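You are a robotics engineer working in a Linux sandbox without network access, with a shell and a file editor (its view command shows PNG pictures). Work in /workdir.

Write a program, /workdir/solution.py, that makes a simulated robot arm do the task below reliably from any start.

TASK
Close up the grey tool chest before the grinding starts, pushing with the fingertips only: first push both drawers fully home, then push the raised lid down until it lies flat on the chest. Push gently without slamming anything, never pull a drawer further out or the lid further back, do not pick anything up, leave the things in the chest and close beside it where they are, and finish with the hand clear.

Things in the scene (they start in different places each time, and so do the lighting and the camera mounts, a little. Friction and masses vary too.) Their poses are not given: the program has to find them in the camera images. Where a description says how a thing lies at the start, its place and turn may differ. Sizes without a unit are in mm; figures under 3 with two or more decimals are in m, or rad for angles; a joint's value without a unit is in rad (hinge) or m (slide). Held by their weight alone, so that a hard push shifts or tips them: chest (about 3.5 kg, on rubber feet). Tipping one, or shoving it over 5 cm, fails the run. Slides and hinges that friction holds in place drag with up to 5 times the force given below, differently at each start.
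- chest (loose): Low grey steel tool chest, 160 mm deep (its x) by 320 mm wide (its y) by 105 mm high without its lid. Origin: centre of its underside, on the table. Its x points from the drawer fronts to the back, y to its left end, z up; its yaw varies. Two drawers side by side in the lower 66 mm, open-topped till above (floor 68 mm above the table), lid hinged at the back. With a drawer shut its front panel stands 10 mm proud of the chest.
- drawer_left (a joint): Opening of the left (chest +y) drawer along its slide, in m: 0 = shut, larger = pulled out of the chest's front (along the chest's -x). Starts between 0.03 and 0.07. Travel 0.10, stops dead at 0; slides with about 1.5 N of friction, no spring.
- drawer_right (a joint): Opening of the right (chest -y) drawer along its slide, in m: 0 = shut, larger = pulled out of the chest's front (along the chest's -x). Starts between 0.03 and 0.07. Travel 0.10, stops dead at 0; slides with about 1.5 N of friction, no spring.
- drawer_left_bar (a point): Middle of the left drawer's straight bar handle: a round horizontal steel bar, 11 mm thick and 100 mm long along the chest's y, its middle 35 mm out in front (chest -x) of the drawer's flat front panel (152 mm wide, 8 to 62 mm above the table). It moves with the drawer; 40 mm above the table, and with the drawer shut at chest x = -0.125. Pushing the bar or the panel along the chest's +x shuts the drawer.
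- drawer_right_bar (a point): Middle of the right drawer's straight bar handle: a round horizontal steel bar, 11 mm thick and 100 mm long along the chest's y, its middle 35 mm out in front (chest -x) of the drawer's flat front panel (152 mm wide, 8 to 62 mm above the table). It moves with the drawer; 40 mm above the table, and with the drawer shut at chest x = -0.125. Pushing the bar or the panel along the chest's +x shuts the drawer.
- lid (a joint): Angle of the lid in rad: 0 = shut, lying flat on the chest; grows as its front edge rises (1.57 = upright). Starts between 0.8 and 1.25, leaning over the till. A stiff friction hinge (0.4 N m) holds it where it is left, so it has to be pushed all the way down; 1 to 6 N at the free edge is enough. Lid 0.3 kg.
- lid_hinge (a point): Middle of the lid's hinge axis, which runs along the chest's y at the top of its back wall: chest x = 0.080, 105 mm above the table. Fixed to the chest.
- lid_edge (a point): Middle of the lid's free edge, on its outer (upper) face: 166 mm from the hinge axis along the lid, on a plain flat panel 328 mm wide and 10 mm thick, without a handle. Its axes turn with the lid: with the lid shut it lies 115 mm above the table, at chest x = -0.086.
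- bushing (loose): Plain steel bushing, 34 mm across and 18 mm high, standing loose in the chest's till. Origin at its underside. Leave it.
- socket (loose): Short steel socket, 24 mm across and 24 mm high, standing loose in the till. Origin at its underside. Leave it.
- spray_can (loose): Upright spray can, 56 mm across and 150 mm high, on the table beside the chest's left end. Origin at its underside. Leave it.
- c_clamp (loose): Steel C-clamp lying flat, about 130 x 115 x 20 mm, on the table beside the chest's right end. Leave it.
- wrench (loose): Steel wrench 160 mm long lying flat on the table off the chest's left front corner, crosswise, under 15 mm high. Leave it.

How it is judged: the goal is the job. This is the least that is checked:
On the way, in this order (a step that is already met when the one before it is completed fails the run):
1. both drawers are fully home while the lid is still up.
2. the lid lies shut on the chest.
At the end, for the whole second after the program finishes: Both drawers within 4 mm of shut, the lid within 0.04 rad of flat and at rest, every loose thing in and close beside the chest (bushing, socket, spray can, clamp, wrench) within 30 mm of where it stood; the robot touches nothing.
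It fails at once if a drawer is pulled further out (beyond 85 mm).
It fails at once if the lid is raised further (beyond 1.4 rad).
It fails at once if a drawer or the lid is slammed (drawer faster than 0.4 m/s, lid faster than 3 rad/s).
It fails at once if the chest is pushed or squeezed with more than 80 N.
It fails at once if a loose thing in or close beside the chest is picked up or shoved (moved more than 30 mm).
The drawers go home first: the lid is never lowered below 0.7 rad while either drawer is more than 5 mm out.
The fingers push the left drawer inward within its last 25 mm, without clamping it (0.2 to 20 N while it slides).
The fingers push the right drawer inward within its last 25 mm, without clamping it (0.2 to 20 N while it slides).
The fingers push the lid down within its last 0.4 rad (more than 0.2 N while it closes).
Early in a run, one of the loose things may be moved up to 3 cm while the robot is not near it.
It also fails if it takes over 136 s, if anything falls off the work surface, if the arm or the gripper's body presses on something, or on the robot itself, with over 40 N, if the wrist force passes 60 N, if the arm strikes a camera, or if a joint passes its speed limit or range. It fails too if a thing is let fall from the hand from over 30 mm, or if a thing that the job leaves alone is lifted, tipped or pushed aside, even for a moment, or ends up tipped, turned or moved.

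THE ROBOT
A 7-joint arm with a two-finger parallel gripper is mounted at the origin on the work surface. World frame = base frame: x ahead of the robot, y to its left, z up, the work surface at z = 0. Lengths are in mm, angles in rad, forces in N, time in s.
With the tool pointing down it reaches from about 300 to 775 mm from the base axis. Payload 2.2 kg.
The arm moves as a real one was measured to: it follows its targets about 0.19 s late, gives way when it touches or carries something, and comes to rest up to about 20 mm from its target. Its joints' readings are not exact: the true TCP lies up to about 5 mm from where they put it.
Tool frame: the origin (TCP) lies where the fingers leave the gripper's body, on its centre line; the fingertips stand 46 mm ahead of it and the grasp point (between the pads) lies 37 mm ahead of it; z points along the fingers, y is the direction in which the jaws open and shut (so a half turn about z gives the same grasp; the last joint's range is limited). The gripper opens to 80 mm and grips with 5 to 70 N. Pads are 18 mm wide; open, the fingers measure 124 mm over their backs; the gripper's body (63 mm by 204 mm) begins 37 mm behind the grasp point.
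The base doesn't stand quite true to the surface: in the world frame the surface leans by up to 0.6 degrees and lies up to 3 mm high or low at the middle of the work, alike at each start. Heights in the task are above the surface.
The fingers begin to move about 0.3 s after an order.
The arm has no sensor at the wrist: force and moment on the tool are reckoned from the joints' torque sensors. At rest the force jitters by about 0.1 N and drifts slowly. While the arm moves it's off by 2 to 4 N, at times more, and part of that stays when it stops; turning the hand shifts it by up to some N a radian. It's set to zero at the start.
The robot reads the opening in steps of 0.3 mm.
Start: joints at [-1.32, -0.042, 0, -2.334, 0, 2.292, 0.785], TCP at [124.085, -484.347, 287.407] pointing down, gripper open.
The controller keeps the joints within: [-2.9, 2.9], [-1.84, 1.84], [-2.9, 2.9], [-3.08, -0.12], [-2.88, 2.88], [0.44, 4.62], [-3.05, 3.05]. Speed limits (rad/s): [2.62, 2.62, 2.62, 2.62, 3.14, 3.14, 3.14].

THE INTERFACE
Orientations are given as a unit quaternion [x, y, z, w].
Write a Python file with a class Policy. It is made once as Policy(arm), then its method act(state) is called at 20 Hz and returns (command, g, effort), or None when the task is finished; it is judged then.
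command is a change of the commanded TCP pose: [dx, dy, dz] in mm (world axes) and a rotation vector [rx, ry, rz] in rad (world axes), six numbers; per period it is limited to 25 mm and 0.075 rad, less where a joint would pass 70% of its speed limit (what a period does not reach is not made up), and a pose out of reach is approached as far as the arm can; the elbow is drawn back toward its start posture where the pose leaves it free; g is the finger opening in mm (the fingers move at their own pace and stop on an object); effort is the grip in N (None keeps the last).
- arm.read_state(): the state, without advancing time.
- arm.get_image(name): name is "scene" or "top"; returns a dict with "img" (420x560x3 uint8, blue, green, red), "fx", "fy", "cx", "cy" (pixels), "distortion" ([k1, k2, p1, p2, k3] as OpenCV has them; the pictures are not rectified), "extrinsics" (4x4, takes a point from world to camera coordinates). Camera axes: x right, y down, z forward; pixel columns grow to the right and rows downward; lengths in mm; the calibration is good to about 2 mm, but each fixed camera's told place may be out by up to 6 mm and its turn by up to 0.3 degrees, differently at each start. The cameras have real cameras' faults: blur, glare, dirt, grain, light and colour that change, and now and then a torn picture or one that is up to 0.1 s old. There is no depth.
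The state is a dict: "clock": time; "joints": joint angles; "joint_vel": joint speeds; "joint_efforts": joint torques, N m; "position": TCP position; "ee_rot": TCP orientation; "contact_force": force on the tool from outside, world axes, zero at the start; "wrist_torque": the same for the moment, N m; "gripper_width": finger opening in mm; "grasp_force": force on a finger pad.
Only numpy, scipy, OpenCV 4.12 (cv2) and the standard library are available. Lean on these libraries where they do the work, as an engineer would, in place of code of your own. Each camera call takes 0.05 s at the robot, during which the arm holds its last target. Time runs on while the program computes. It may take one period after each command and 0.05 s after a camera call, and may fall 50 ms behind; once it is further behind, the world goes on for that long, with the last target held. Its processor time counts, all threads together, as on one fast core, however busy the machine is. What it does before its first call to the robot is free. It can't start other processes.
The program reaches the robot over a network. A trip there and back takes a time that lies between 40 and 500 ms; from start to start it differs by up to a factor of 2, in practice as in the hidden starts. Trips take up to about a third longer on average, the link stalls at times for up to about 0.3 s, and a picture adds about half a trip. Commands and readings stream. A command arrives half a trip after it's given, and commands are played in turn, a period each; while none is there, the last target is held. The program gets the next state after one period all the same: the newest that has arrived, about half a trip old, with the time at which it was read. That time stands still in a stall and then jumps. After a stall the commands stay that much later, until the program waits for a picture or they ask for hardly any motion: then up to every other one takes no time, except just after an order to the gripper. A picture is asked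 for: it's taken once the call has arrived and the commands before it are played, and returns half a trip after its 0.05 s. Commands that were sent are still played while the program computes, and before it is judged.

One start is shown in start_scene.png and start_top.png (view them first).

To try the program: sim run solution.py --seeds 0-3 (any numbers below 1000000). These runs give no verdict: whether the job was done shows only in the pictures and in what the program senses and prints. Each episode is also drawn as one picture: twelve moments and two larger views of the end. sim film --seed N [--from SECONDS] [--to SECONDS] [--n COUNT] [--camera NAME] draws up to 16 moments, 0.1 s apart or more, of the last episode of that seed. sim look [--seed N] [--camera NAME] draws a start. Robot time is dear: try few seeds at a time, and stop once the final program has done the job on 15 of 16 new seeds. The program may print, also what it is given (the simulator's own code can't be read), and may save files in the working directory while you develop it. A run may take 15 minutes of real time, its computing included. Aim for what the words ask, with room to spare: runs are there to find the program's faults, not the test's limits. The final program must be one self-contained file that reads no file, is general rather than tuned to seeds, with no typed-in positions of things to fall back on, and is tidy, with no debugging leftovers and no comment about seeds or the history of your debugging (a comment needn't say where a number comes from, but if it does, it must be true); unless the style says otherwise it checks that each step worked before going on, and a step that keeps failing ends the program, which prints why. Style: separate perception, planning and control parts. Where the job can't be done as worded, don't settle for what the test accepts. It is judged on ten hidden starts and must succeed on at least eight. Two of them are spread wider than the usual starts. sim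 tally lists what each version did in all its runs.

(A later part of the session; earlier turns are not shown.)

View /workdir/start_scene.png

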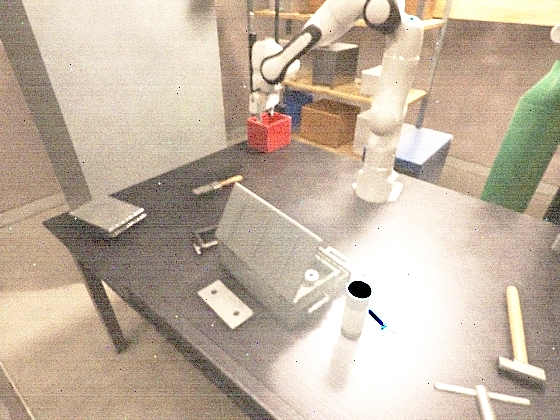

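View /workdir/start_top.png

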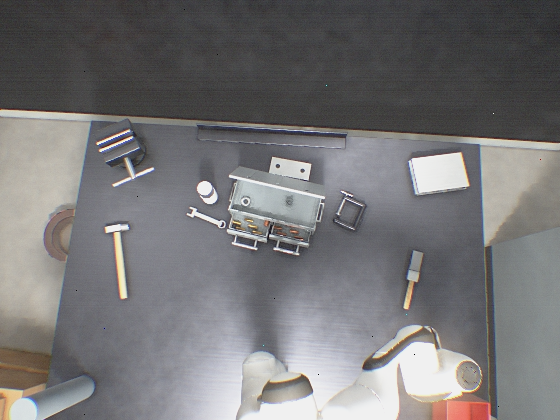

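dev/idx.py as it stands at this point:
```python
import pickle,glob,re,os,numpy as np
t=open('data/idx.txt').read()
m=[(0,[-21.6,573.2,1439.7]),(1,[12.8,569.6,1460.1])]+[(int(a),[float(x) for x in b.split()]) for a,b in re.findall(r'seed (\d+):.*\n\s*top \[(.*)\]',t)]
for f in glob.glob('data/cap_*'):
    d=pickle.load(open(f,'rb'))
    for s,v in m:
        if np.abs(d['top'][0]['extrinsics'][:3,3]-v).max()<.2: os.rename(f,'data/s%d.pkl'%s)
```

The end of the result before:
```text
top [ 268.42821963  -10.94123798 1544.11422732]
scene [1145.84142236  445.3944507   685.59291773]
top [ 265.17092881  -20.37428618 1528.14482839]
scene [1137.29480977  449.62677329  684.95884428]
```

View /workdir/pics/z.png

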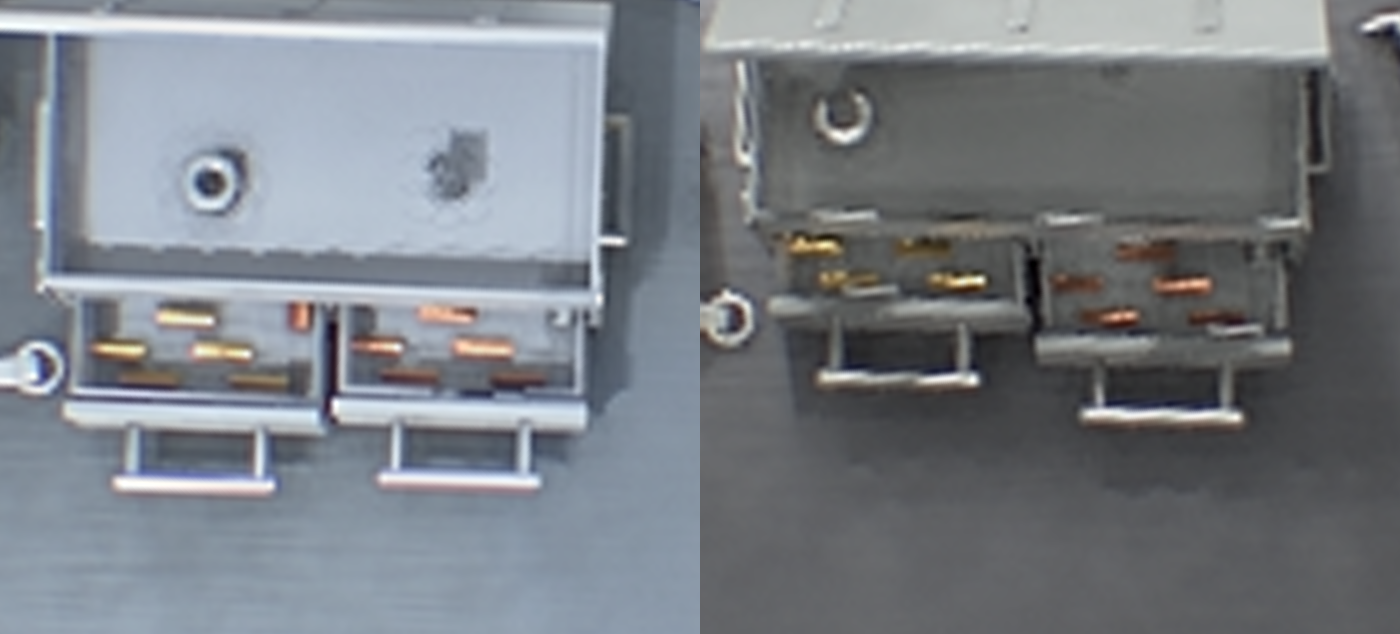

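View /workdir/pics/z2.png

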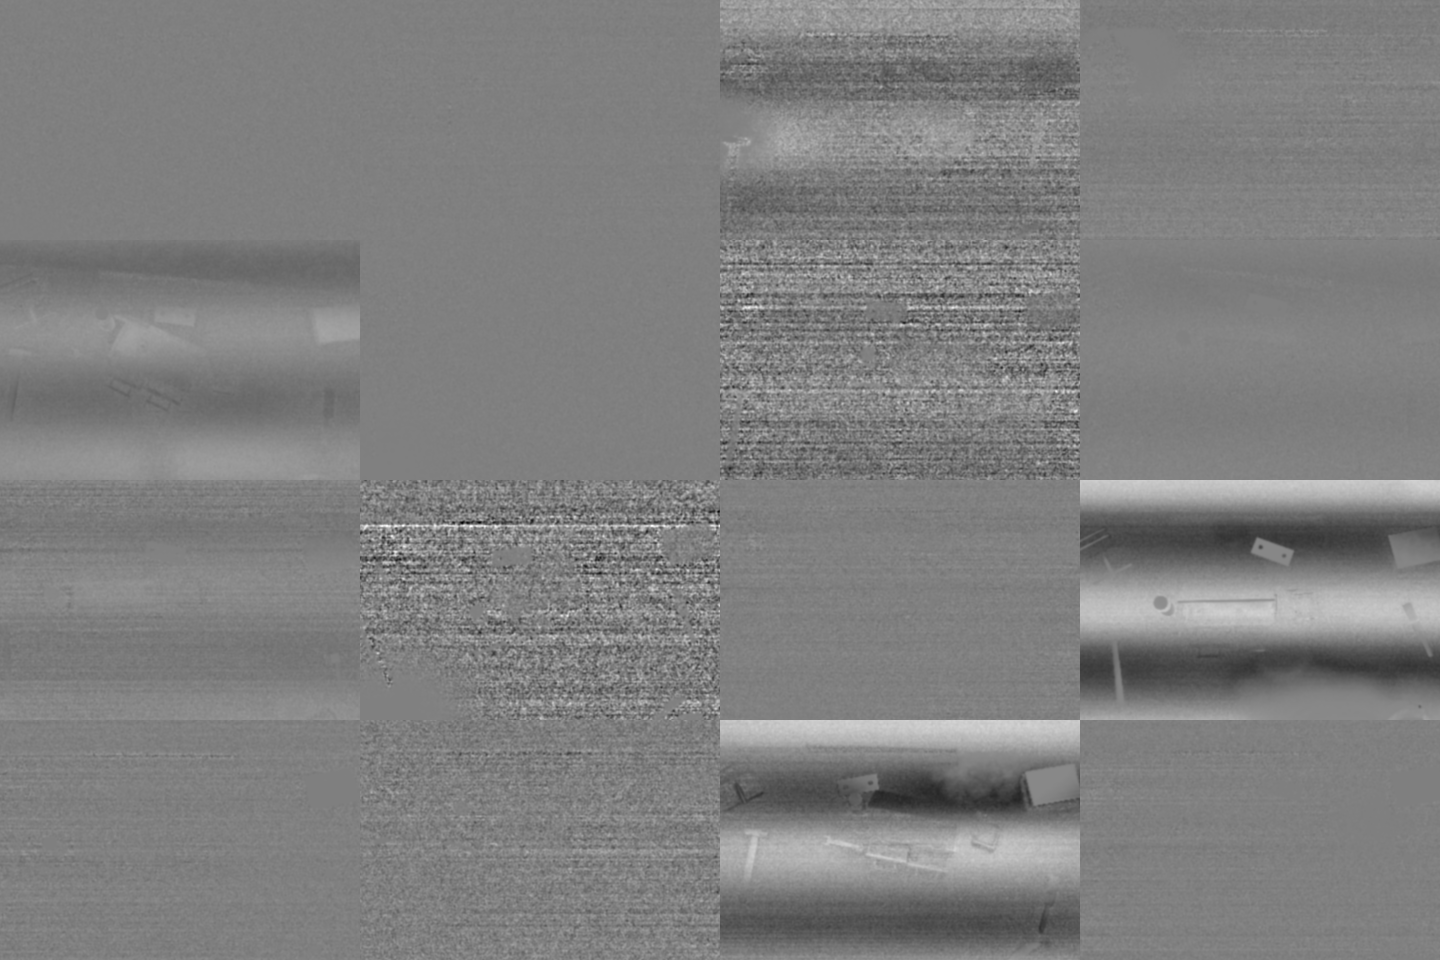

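```bash
cd /workdir; cat > dev/p_head.py <<'E'
"""Close the tool chest: push both drawers home, then push the lid down.

Perception fits an articulated edge model of the chest to both cameras, planning turns the
fit into fingertip paths, control follows them and feels for the stops.  Units: mm, rad, N, s.
"""
from collections import deque
from dataclasses import dataclass, replace

import cv2
import numpy as np
from scipy.ndimage import maximum_filter
from scipy.optimize import differential_evolution
from scipy.spatial.transform import Rotation

cv2.setNumThreads(1)

# Chest geometry, in the chest's frame.
BODY_LO, BODY_HI = np.array([-80.0, -160.0, 0.0]), np.array([80.0, 160.0, 105.0])
HINGE = np.array([80.0, 0.0, 105.0])
LID_LENGTH, LID_HALF_WIDTH, LID_THICKNESS = 166.0, 164.0, 10.0
DRAWER_Y = {"left": 79.0, "right": -79.0}
PANEL_X, PANEL_HALF_WIDTH, PANEL_TOP = -90.0, 76.0, 62.0
BAR_X, BAR_Z, BAR_HALF_LENGTH, BAR_RADIUS, POST_Y = -125.0, 40.0, 50.0, 5.5, 38.0


class TaskFailed(Exception):
    """A step cannot be completed; the message says why."""


@dataclass(frozen=True)
class Chest:
    """Pose of the chest on the table, with its lid angle and drawer openings."""
    x: float
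    y: float
    yaw: float
    lid: float
    left: float
    right: float

    def vector(self):
        return np.array([self.x, self.y, self.yaw, self.lid, self.left, self.right])

    def rotation(self):
        return Rotation.from_euler("z", self.yaw)

    def to_world(self, point):
        return self.rotation().apply(point) + [self.x, self.y, 0.0]

    def to_local(self, point):
        return self.rotation().inv().apply(np.asarray(point) - [self.x, self.y, 0.0])

    def __str__(self):
        return (f"chest at ({self.x:.0f}, {self.y:.0f}), yaw {self.yaw:.3f}, lid {self.lid:.2f}, "
                f"drawers {self.left:.1f} and {self.right:.1f} mm out")


def lid_to_chest(along, y, out, angle):
    """Chest coordinates of a point `along` the lid from the hinge, `out` from its inner face."""
    c, s = np.cos(angle), np.sin(angle)
    return HINGE + np.stack(np.broadcast_arrays(out * s - along * c, y, along * s + out * c), -1)


E
cat > dev/p_perc.py <<'E'
# ---------------------------------------------------------------------------- perception

BODY, LID, LEFT, RIGHT = range(4)


class View:
    """The undistorted, denoised picture of one camera, made from a few frames."""
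    DIRECTIONS = 12

    def __init__(self, frames):
        first = frames[0]
        matrix = np.array([[first["fx"], 0, first["cx"]], [0, first["fy"], first["cy"]], [0, 0, 1]])
        extrinsics = np.asarray(first["extrinsics"], float)
        stack = np.array([frame["img"] for frame in frames], np.float32)
        stack *= stack.mean() / stack.mean((1, 2, 3), keepdims=True)
        picture = cv2.undistort(np.median(stack, 0), matrix, np.asarray(first["distortion"], float))
        self.image = cv2.GaussianBlur(picture, (0, 0), 0.7)
        self.projection = (matrix @ extrinsics[:3]).astype(np.float32)
        self.centre = -extrinsics[:3, :3].T @ extrinsics[:3, 3]

    def project(self, points):
        """Pixels of world points, as complex numbers column + i row."""
        h = points.reshape(-1, 3).astype(np.float32) @ self.projection[:, :3].T + self.projection[:, 3]
        return ((h[:, 0] + 1j * h[:, 1]) / h[:, 2]).reshape(points.shape[:-1])

    def sample(self, pixels):
        flat = np.ascontiguousarray(pixels, np.complex64).reshape(len(pixels), -1)
        values = cv2.remap(self.image, flat.view(np.float32).reshape(*flat.shape, 2), None,
                           cv2.INTER_LINEAR, borderMode=cv2.BORDER_REPLICATE)
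        return values.reshape(*pixels.shape, 3)

    def edge_maps(self):
        """Per line direction, how clearly such an edge passes within two pixels of each pixel."""
        grey = cv2.GaussianBlur(self.image.mean(2), (0, 0), 0.7)
        gx, gy = (cv2.Sobel(grey, cv2.CV_32F, *order, scale=1 / 8) for order in ((1, 0), (0, 1)))
        maps = []
        for angle in np.arange(self.DIRECTIONS) * np.pi / self.DIRECTIONS:
            c, s = float(np.cos(angle)), float(np.sin(angle))
            line = np.zeros((11, 11), np.float32)
            cv2.line(line, (round(5 - 5 * c), round(5 - 5 * s)), (round(5 + 5 * c), round(5 + 5 * s)), 1)
            across = np.abs(cv2.filter2D(gy * c - gx * s, -1, line / line.sum()))
            along = cv2.filter2D(np.abs(gx * c + gy * s), -1, line / line.sum())
            strength = np.maximum(across - along, 0)
            near = cv2.dilate(strength / (strength + 2.0), np.ones((3, 3), np.uint8))
            maps.append(cv2.GaussianBlur(near, (0, 0), 1.0) - 0.5 * cv2.blur(near, (21, 21)))
        return np.array(maps)


class EdgeModel:
    """The chest as short straight pieces: edges of its boxes, and the rods of the handles."""
    PIECE_LENGTH = 55.0

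    def __init__(self):
        self._pieces = []
        x0, y0, _ = BODY_LO
        x1, y1, top = BODY_HI
        corners = [(x0, y0), (x1, y0), (x1, y1), (x0, y1)]
        for corner in corners:
            self._add(BODY, [(*corner, 4.0), (*corner, top)])
        self._add(BODY, [(x, y, top) for x, y in corners[1::-1] + corners[:1:-1]])
        self._add(BODY, [(x, y, 2.0) for x, y in corners + corners[:1]], weight=0.5)
        w = LID_HALF_WIDTH
        outline = [(0.0, -w), (LID_LENGTH, -w), (LID_LENGTH, w), (0.0, w)]
        self._add(LID, [(r, y, LID_THICKNESS) for r, y in outline + outline[:1]])
        self._add(LID, [(r, y, 0.0) for r, y in outline])
        for part, y in ((LEFT, DRAWER_Y["left"]), (RIGHT, DRAWER_Y["right"])):
            w = PANEL_HALF_WIDTH
            self._add(part, [(BAR_X, y - BAR_HALF_LENGTH, BAR_Z), (BAR_X, y + BAR_HALF_LENGTH, BAR_Z)],
                      weight=2.0, rod=True)
            for post in (y - POST_Y, y + POST_Y):
                self._add(part, [(BAR_X + 8, post, BAR_Z), (PANEL_X - 8, post, BAR_Z)], rod=True)
            for x, z in ((PANEL_X, 8.0), (BODY_LO[0], PANEL_TOP)):
                self._add(part, [(x, y - w, z), (x, y + w, z)], weight=0.5)
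        self.part, self.ends, self.weight, self.rod = map(np.array, zip(*self._pieces))

    def _add(self, part, polyline, weight=1.0, rod=False):
        for a, b in zip(np.array(polyline[:-1]), np.array(polyline[1:])):
            cuts = np.linspace(a, b, max(1, round(np.linalg.norm(b - a) / self.PIECE_LENGTH)) + 1)
            self._pieces += [(part, ends, weight, rod) for ends in zip(cuts[:-1], cuts[1:])]

    def local_ends(self, poses):
        """Ends of the pieces in the chest's frame, for rows of Chest vectors: (pose, piece, 2, 3)."""
        ends = np.repeat(self.ends[None], len(poses), 0)
        lid = self.ends[self.part == LID]
        ends[:, self.part == LID] = lid_to_chest(*np.moveaxis(lid, -1, 0), poses[:, 3, None, None])
        ends[:, self.part == LEFT, :, 0] -= poses[:, 4, None, None]
        ends[:, self.part == RIGHT, :, 0] -= poses[:, 5, None, None]
        return ends

    def world_ends(self, poses):
        x, y, z = np.moveaxis(self.local_ends(poses), -1, 0)
        x0, y0, yaw = poses.T[:3, :, None, None]
        c, s = np.cos(yaw), np.sin(yaw)
        return np.stack([x0 + c * x - s * y, y0 + s * x + c * y, z], -1)

    def visible(self, chest, view):
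        """Which pieces the chest does not itself hide from the camera."""
        middles = self.local_ends(chest.vector()[None])[0].mean(1)
        eye = chest.to_local(view.centre)
        hidden = self._blocked(middles, eye, BODY_LO, BODY_HI)
        for side, y in DRAWER_Y.items():
            hidden |= self._blocked(middles, eye, [PANEL_X - getattr(chest, side), y - PANEL_HALF_WIDTH, 8.0],
                                    [BODY_LO[0], y + PANEL_HALF_WIDTH, PANEL_TOP])
        axes = lid_to_chest(*np.eye(3), chest.lid) - HINGE
        hidden |= self._blocked((middles - HINGE) @ axes.T, axes @ (eye - HINGE),
                                [0.0, -LID_HALF_WIDTH, 0.0], [LID_LENGTH, LID_HALF_WIDTH, LID_THICKNESS])
        return ~hidden

    @staticmethod
    def _blocked(points, eye, low, high):
        ray = eye - points + 1e-9
        a, b = (np.add(low, 0.3) - points) / ray, (np.add(high, -0.3) - points) / ray
        return np.maximum(np.minimum(a, b).max(1), 0) < np.maximum(a, b).min(1)


class ChestFinder:
    """Fits the edge model to the views: a coarse search of the table, then a fine fit."""
    GRID_X, GRID_Y = np.arange(380.0, 800.0, 10.0), np.arange(-360.0, 361.0, 10.0)
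    GRID_YAW = np.radians(np.arange(-72.0, 73.0, 4.0))
    GRID_JOINTS = np.linspace([0.75, 20.0, 20.0], [1.31, 80.0, 80.0], 8)
    LOWEST = np.array([-np.inf, -np.inf, -np.inf, -0.1, -12.0, -12.0])
    CALIBRATION_PIXELS = 1.5

    def __init__(self):
        self.model = EdgeModel()

    def search(self, views):
        """The best fit anywhere on the table, and its support."""
        fits = [self.refine(views, seed, [14, 14, 0.07, 0.12, 16, 16], 25) for seed in self._seeds(views, 4)]
        return self.track(views, max(fits, key=lambda fit: fit[1])[0], [8, 8, 0.04, 0.1, 25, 25])

    def track(self, views, chest, spread):
        """The best fit within `spread` of a known state, and its support."""
        chest, _ = self.refine(views, chest, spread, 60)
        return self.refine(views, chest, [5, 5, 0.02, 0.05, 6, 6], 40)

    def refine(self, views, chest, spread, generations):
        """Maximise edge contrast.  Each picture may shift a little, for its camera's error."""
        shown = [self.model.visible(chest, view) for view in views]
        total = sum(self.model.weight[mask].sum() for mask in shown)

        def cost(columns):
            rows = columns.T
            ends = self.model.world_ends(rows[:, :6])
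            shifts = rows[:, 6::2] + 1j * rows[:, 7::2]
            score = -0.5 * (np.abs(shifts / self.CALIBRATION_PIXELS) ** 2).sum(1)
            for view, mask, shift in zip(views, shown, shifts.T):
                pixels = view.project(ends[:, mask]) + shift[:, None, None]
                score += self._contrast(view, pixels, self.model.rod[mask]) @ self.model.weight[mask]
            return -score / total

        start = np.r_[chest.vector(), np.zeros(2 * len(views))]
        spread = np.r_[spread, np.full(2 * len(views), 2 * self.CALIBRATION_PIXELS)]
        result = differential_evolution(
            cost, list(zip(start - spread, start + spread)), x0=start, popsize=6, maxiter=generations,
            mutation=(0.4, 0.9), recombination=0.6, tol=0, rng=0, polish=False, vectorized=True,
            updating="deferred")
        return Chest(*result.x[:6]), -result.fun

    @staticmethod
    def _contrast(view, pixels, rod):
        """Saturating colour contrast across each piece: a step for edges, a ridge for rods."""
        start, span = pixels[..., 0].astype(np.complex64), np.diff(pixels)[..., 0].astype(np.complex64)
        normal = 1j * span / (np.abs(span) + 1e-6)
        points = start[..., None] + span[..., None] * np.linspace(0.06, 0.94, 8, dtype=np.float32)
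        offset = (normal * np.where(rod, 2.4, 0.8).astype(np.float32))[..., None]
        one, other = (view.sample(points + sign * offset).mean(2) for sign in (1, -1))
        contrast = np.linalg.norm(one - other, axis=-1)
        if rod.any():
            middle = view.sample(points[:, rod]).mean((2, 3))
            rise, fall = middle - one[:, rod].mean(2), middle - other[:, rod].mean(2)
            bright, dark = np.minimum(rise, fall), np.minimum(-rise, -fall)
            contrast[:, rod] = np.sqrt(3) * np.maximum(np.maximum(bright, 0.3 * dark), 0)
        return np.log1p(contrast / 8.0)

    def _seeds(self, views, count):
        """Peaks of a grid search over place and yaw; each joint takes its best value at each cell."""
        grid = np.stack(np.meshgrid(self.GRID_X, self.GRID_Y, [0.0], indexing="ij"), -1).reshape(-1, 3)
        maps = [view.edge_maps() for view in views]
        scores = np.zeros((len(self.GRID_YAW), len(self.GRID_JOINTS), 4, len(grid)), np.float32)
        for i, yaw in enumerate(self.GRID_YAW):
            for j, joints in enumerate(self.GRID_JOINTS):
                chest = Chest(*grid.mean(0)[:2], yaw, *joints)
                ends = self.model.world_ends(np.array([[0.0, 0.0, yaw, *joints]]))[0]
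                for view, edges in zip(views, maps):
                    use = self.model.visible(chest, view) & ((self.model.part != BODY) | (j == 0))
                    votes = self._votes(view, edges, ends[use], grid)
                    member = self.model.part[use] == np.arange(4)[:, None]
                    scores[i, j] += (member * self.model.weight[use]).astype(np.float32) @ votes
        best = scores.max(1).sum(1).reshape(len(self.GRID_YAW), len(self.GRID_X), -1)
        peaks = np.where(best == maximum_filter(best, 3), best, -np.inf).ravel()
        seeds = []
        for index in np.argsort(-peaks)[:count]:
            i, cell = divmod(index, len(grid))
            joints = self.GRID_JOINTS[scores[i, :, 1:, cell].argmax(0), np.arange(3)]
            seeds.append(Chest(*grid[cell, :2], self.GRID_YAW[i], *joints))
        return seeds

    @staticmethod
    def _votes(view, edges, ends, grid):
        """Edge evidence for each piece with the chest at each grid cell: (piece, cell)."""
        count, height, width = edges.shape
        cells = (view.projection[:, :3] @ grid.T + view.projection[:, 3:]).astype(np.float32)
        u, v, w = (ends.mean(1) @ view.projection[:, :3].T).T.astype(np.float32)[..., None] + cells[:, None]
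        u, v = u / w, v / w
        du, dv, dw = (np.diff(ends, axis=1)[:, 0] @ view.projection[:, :3].T).T.astype(np.float32)[..., None]
        direction = np.rint(np.arctan2(dv - v * dw, du - u * dw) * (count / np.pi)).astype(np.int32) % count
        row = np.clip(v + 0.5, 0, height - 1).astype(np.int32)
        column = np.clip(u + 0.5, 0, width - 1).astype(np.int32)
        return edges.ravel()[(direction * height + row) * width + column]


E
cat > dev/tp.py <<'E'
import sys,pickle,time
exec(open('dev/p_head.py').read()+open('dev/p_perc.py').read())
def draw(f,v,ch,S=3,half=(100,75)):
    c=v.project(ch.to_world([[-20,0,90]]))[0]; x0=int(c.real)-half[0];y0=int(c.imag)-half[1]
    im=cv2.warpAffine(v.image,np.array([[S,0,-x0*S],[0,S,-y0*S]],float),(2*half[0]*S,2*half[1]*S),flags=cv2.INTER_CUBIC).clip(0,255).astype('u1')
    p=(v.project(f.model.world_ends(ch.vector()[None])[0][f.model.visible(ch,v)])-(x0+1j*y0))*S
    for a,b in p:
        a,b=a+.25*(b-a),b-.25*(b-a)
        cv2.line(im,(round(a.real),round(a.imag)),(round(b.real),round(b.imag)),(0,0,255),1)
    return im
if __name__=='__main__':
  f=ChestFinder();ims=[]
  for s in range(16):
    d=pickle.load(open('data/s%d.pkl'%s,'rb'))
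    vs=[View(d[c][:3]) for c in('top','scene')]
    t=time.process_time();sd=f._seeds(vs,4);t1=time.process_time()-t
    t=time.process_time();ch,sc=f.search(vs)
    print(s,ch,'%.2f'%sc,'t %.1f %.1f'%(t1,time.process_time()-t),'seed err',(sd[0].vector()-ch.vector()).round(2))
    ims+=[draw(f,v,ch,S,h) for v,S,h in zip(vs,(3,2),((76,60),(114,90)))]
  for k in(0,1):cv2.imwrite('pics/fit%d.png'%k,np.vstack([np.hstack(ims[16*k+i:16*k+i+4]) for i in range(0,16,4)]))
E
OMP_NUM_THREADS=1 OPENBLAS_NUM_THREADS=1 python3 dev/tp.py
```

View /workdir/pics/fit0.png

View /workdir/pics/fit1.png

```text
Traceback (most recent call last):
  File "<string>", line 206, in cost
  File "<string>", line 153, in world_ends
  File "<string>", line 148, in local_ends
ValueError: operands could not be broadcast together with shapes (10,60,2) (60,1,1) (10,60,2) 

The above exception was the direct cause of the following exception:

Traceback (most recent call last):
  File "/workdir/dev/tp.py", line 17, in <module>
    t=time.process_time();ch,sc=f.search(vs)
                                ~~~~~~~~^^^^
  File "<string>", line 191, in search
  File "<string>", line 216, in refine
RuntimeError: The map-like callable must be of the form f(func, iterable), returning a sequence of numbers the same length as 'iterable'
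```

```text
The path /workdir/pics/fit0.png does not exist. Please provide a valid path.
```

```text
The path /workdir/pics/fit1.png does not exist. Please provide a valid path.
```

```bash
cd /workdir; python3 - <<'E'
s=open('dev/p_perc.py').read()
s=s.replace('''        ends[:, self.part == LEFT, :, 0] -= poses[:, 4, None, None]
        ends[:, self.part == RIGHT, :, 0] -= poses[:, 5, None, None]
''','''        ends[..., 0] -= (poses[:, 4:6] @ (self.part == [[LEFT], [RIGHT]]))[..., None]
''').replace('''    LOWEST = np.array([-np.inf, -np.inf, -np.inf, -0.1, -12.0, -12.0])
''','')
open('dev/p_perc.py','w').write(s)
E
OMP_NUM_THREADS=1 OPENBLAS_NUM_THREADS=1 python3 dev/tp.py
```

View /workdir/pics/fit0.png

View /workdir/pics/fit1.png

```text
0 chest at (609, 2), yaw -0.237, lid 0.97, drawers 57.1 and 48.9 mm out 1.97 t 2.2 3.4 seed err [  0.93  -1.7   -0.04   0.02  -2.83 -11.77]
1 chest at (604, 160), yaw -0.023, lid 1.19, drawers 63.5 and 57.0 mm out 1.99 t 2.5 3.3 seed err [-4.2   0.13 -0.05  0.04  7.96 -2.71]
2 chest at (589, -135), yaw -0.725, lid 1.01, drawers 61.7 and 52.9 mm out 2.01 t 2.8 3.5 seed err [ 1.25 -4.8  -0.04 -0.02  9.69  1.39]
3 chest at (623, -119), yaw 0.283, lid 1.09, drawers 64.5 and 35.9 mm out 2.09 t 1.7 3.0 seed err [-3.46 -0.59 -0.   -0.02  6.89  1.22]
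4 chest at (594, 84), yaw -0.357, lid 1.24, drawers 50.0 and 37.3 mm out 1.91 t 1.9 3.1 seed err [ 5.860e+00 -3.790e+00  1.000e-02 -1.000e-02  4.310e+00  1.702e+01]
5 chest at (621, 158), yaw -0.247, lid 0.94, drawers 49.9 and 40.5 mm out 2.05 t 2.1 3.1 seed err [-0.68  2.08 -0.03  0.05  4.43 -3.38]
6 chest at (601, -167), yaw -0.130, lid 1.05, drawers 64.4 and 49.4 mm out 1.96 t 2.3 3.1 seed err [-0.74 -3.29 -0.01  0.02  7.06  4.85]
7 chest at (630, 49), yaw -0.013, lid 0.89, drawers 36.0 and 55.6 mm out 1.91 t 1.9 3.0 seed err [-0.44  0.84  0.01  0.02  1.11 -1.35]
8 chest at (619, 188), yaw 0.071, lid 0.96, drawers 45.4 and 36.6 mm out 2.03 t 5.0 3.4 seed err [-9.44  1.78 -0.    0.03 -8.22 -7.99]
9 chest at (634, 6), yaw 0.443, lid 0.86, drawers 59.2 and 35.4 mm out 2.27 t 2.8 3.0 seed err [ 6.2   3.61 -0.02 -0.03  3.67  1.74]
10 chest at (606, -77), yaw -0.208, lid 0.90, drawers 51.5 and 37.7 mm out 1.94 t 2.1 3.1 seed err [ 4.280e+00 -3.420e+00 -0.000e+00  1.000e-02  1.138e+01  8.010e+00]
11 chest at (575, 109), yaw 0.010, lid 0.87, drawers 67.7 and 49.5 mm out 1.55 t 2.9 3.0 seed err [-4.61  0.55 -0.01  0.04  3.69 -3.74]
12 chest at (579, 185), yaw -0.060, lid 1.16, drawers 36.1 and 32.0 mm out 2.12 t 4.0 3.7 seed err [ 1.09  5.35 -0.01 -0.01  9.64  5.18]
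13 chest at (633, 18), yaw -0.232, lid 0.85, drawers 50.8 and 51.0 mm out 1.92 t 3.4 3.1 seed err [-3.1   2.04  0.02  0.06 -5.05 -5.26]
14 chest at (628, -78), yaw -0.173, lid 0.95, drawers 59.6 and 65.4 mm out 2.05 t 4.7 3.1 seed err [ 2.02 -2.25  0.03 -0.04  3.25 14.58]
15 chest at (617, 85), yaw -0.037, lid 0.91, drawers 38.0 and 41.4 mm out 1.87 t 5.9 3.4 seed err [-7.05  5.49  0.04 -0.   -9.44 -4.28]
```

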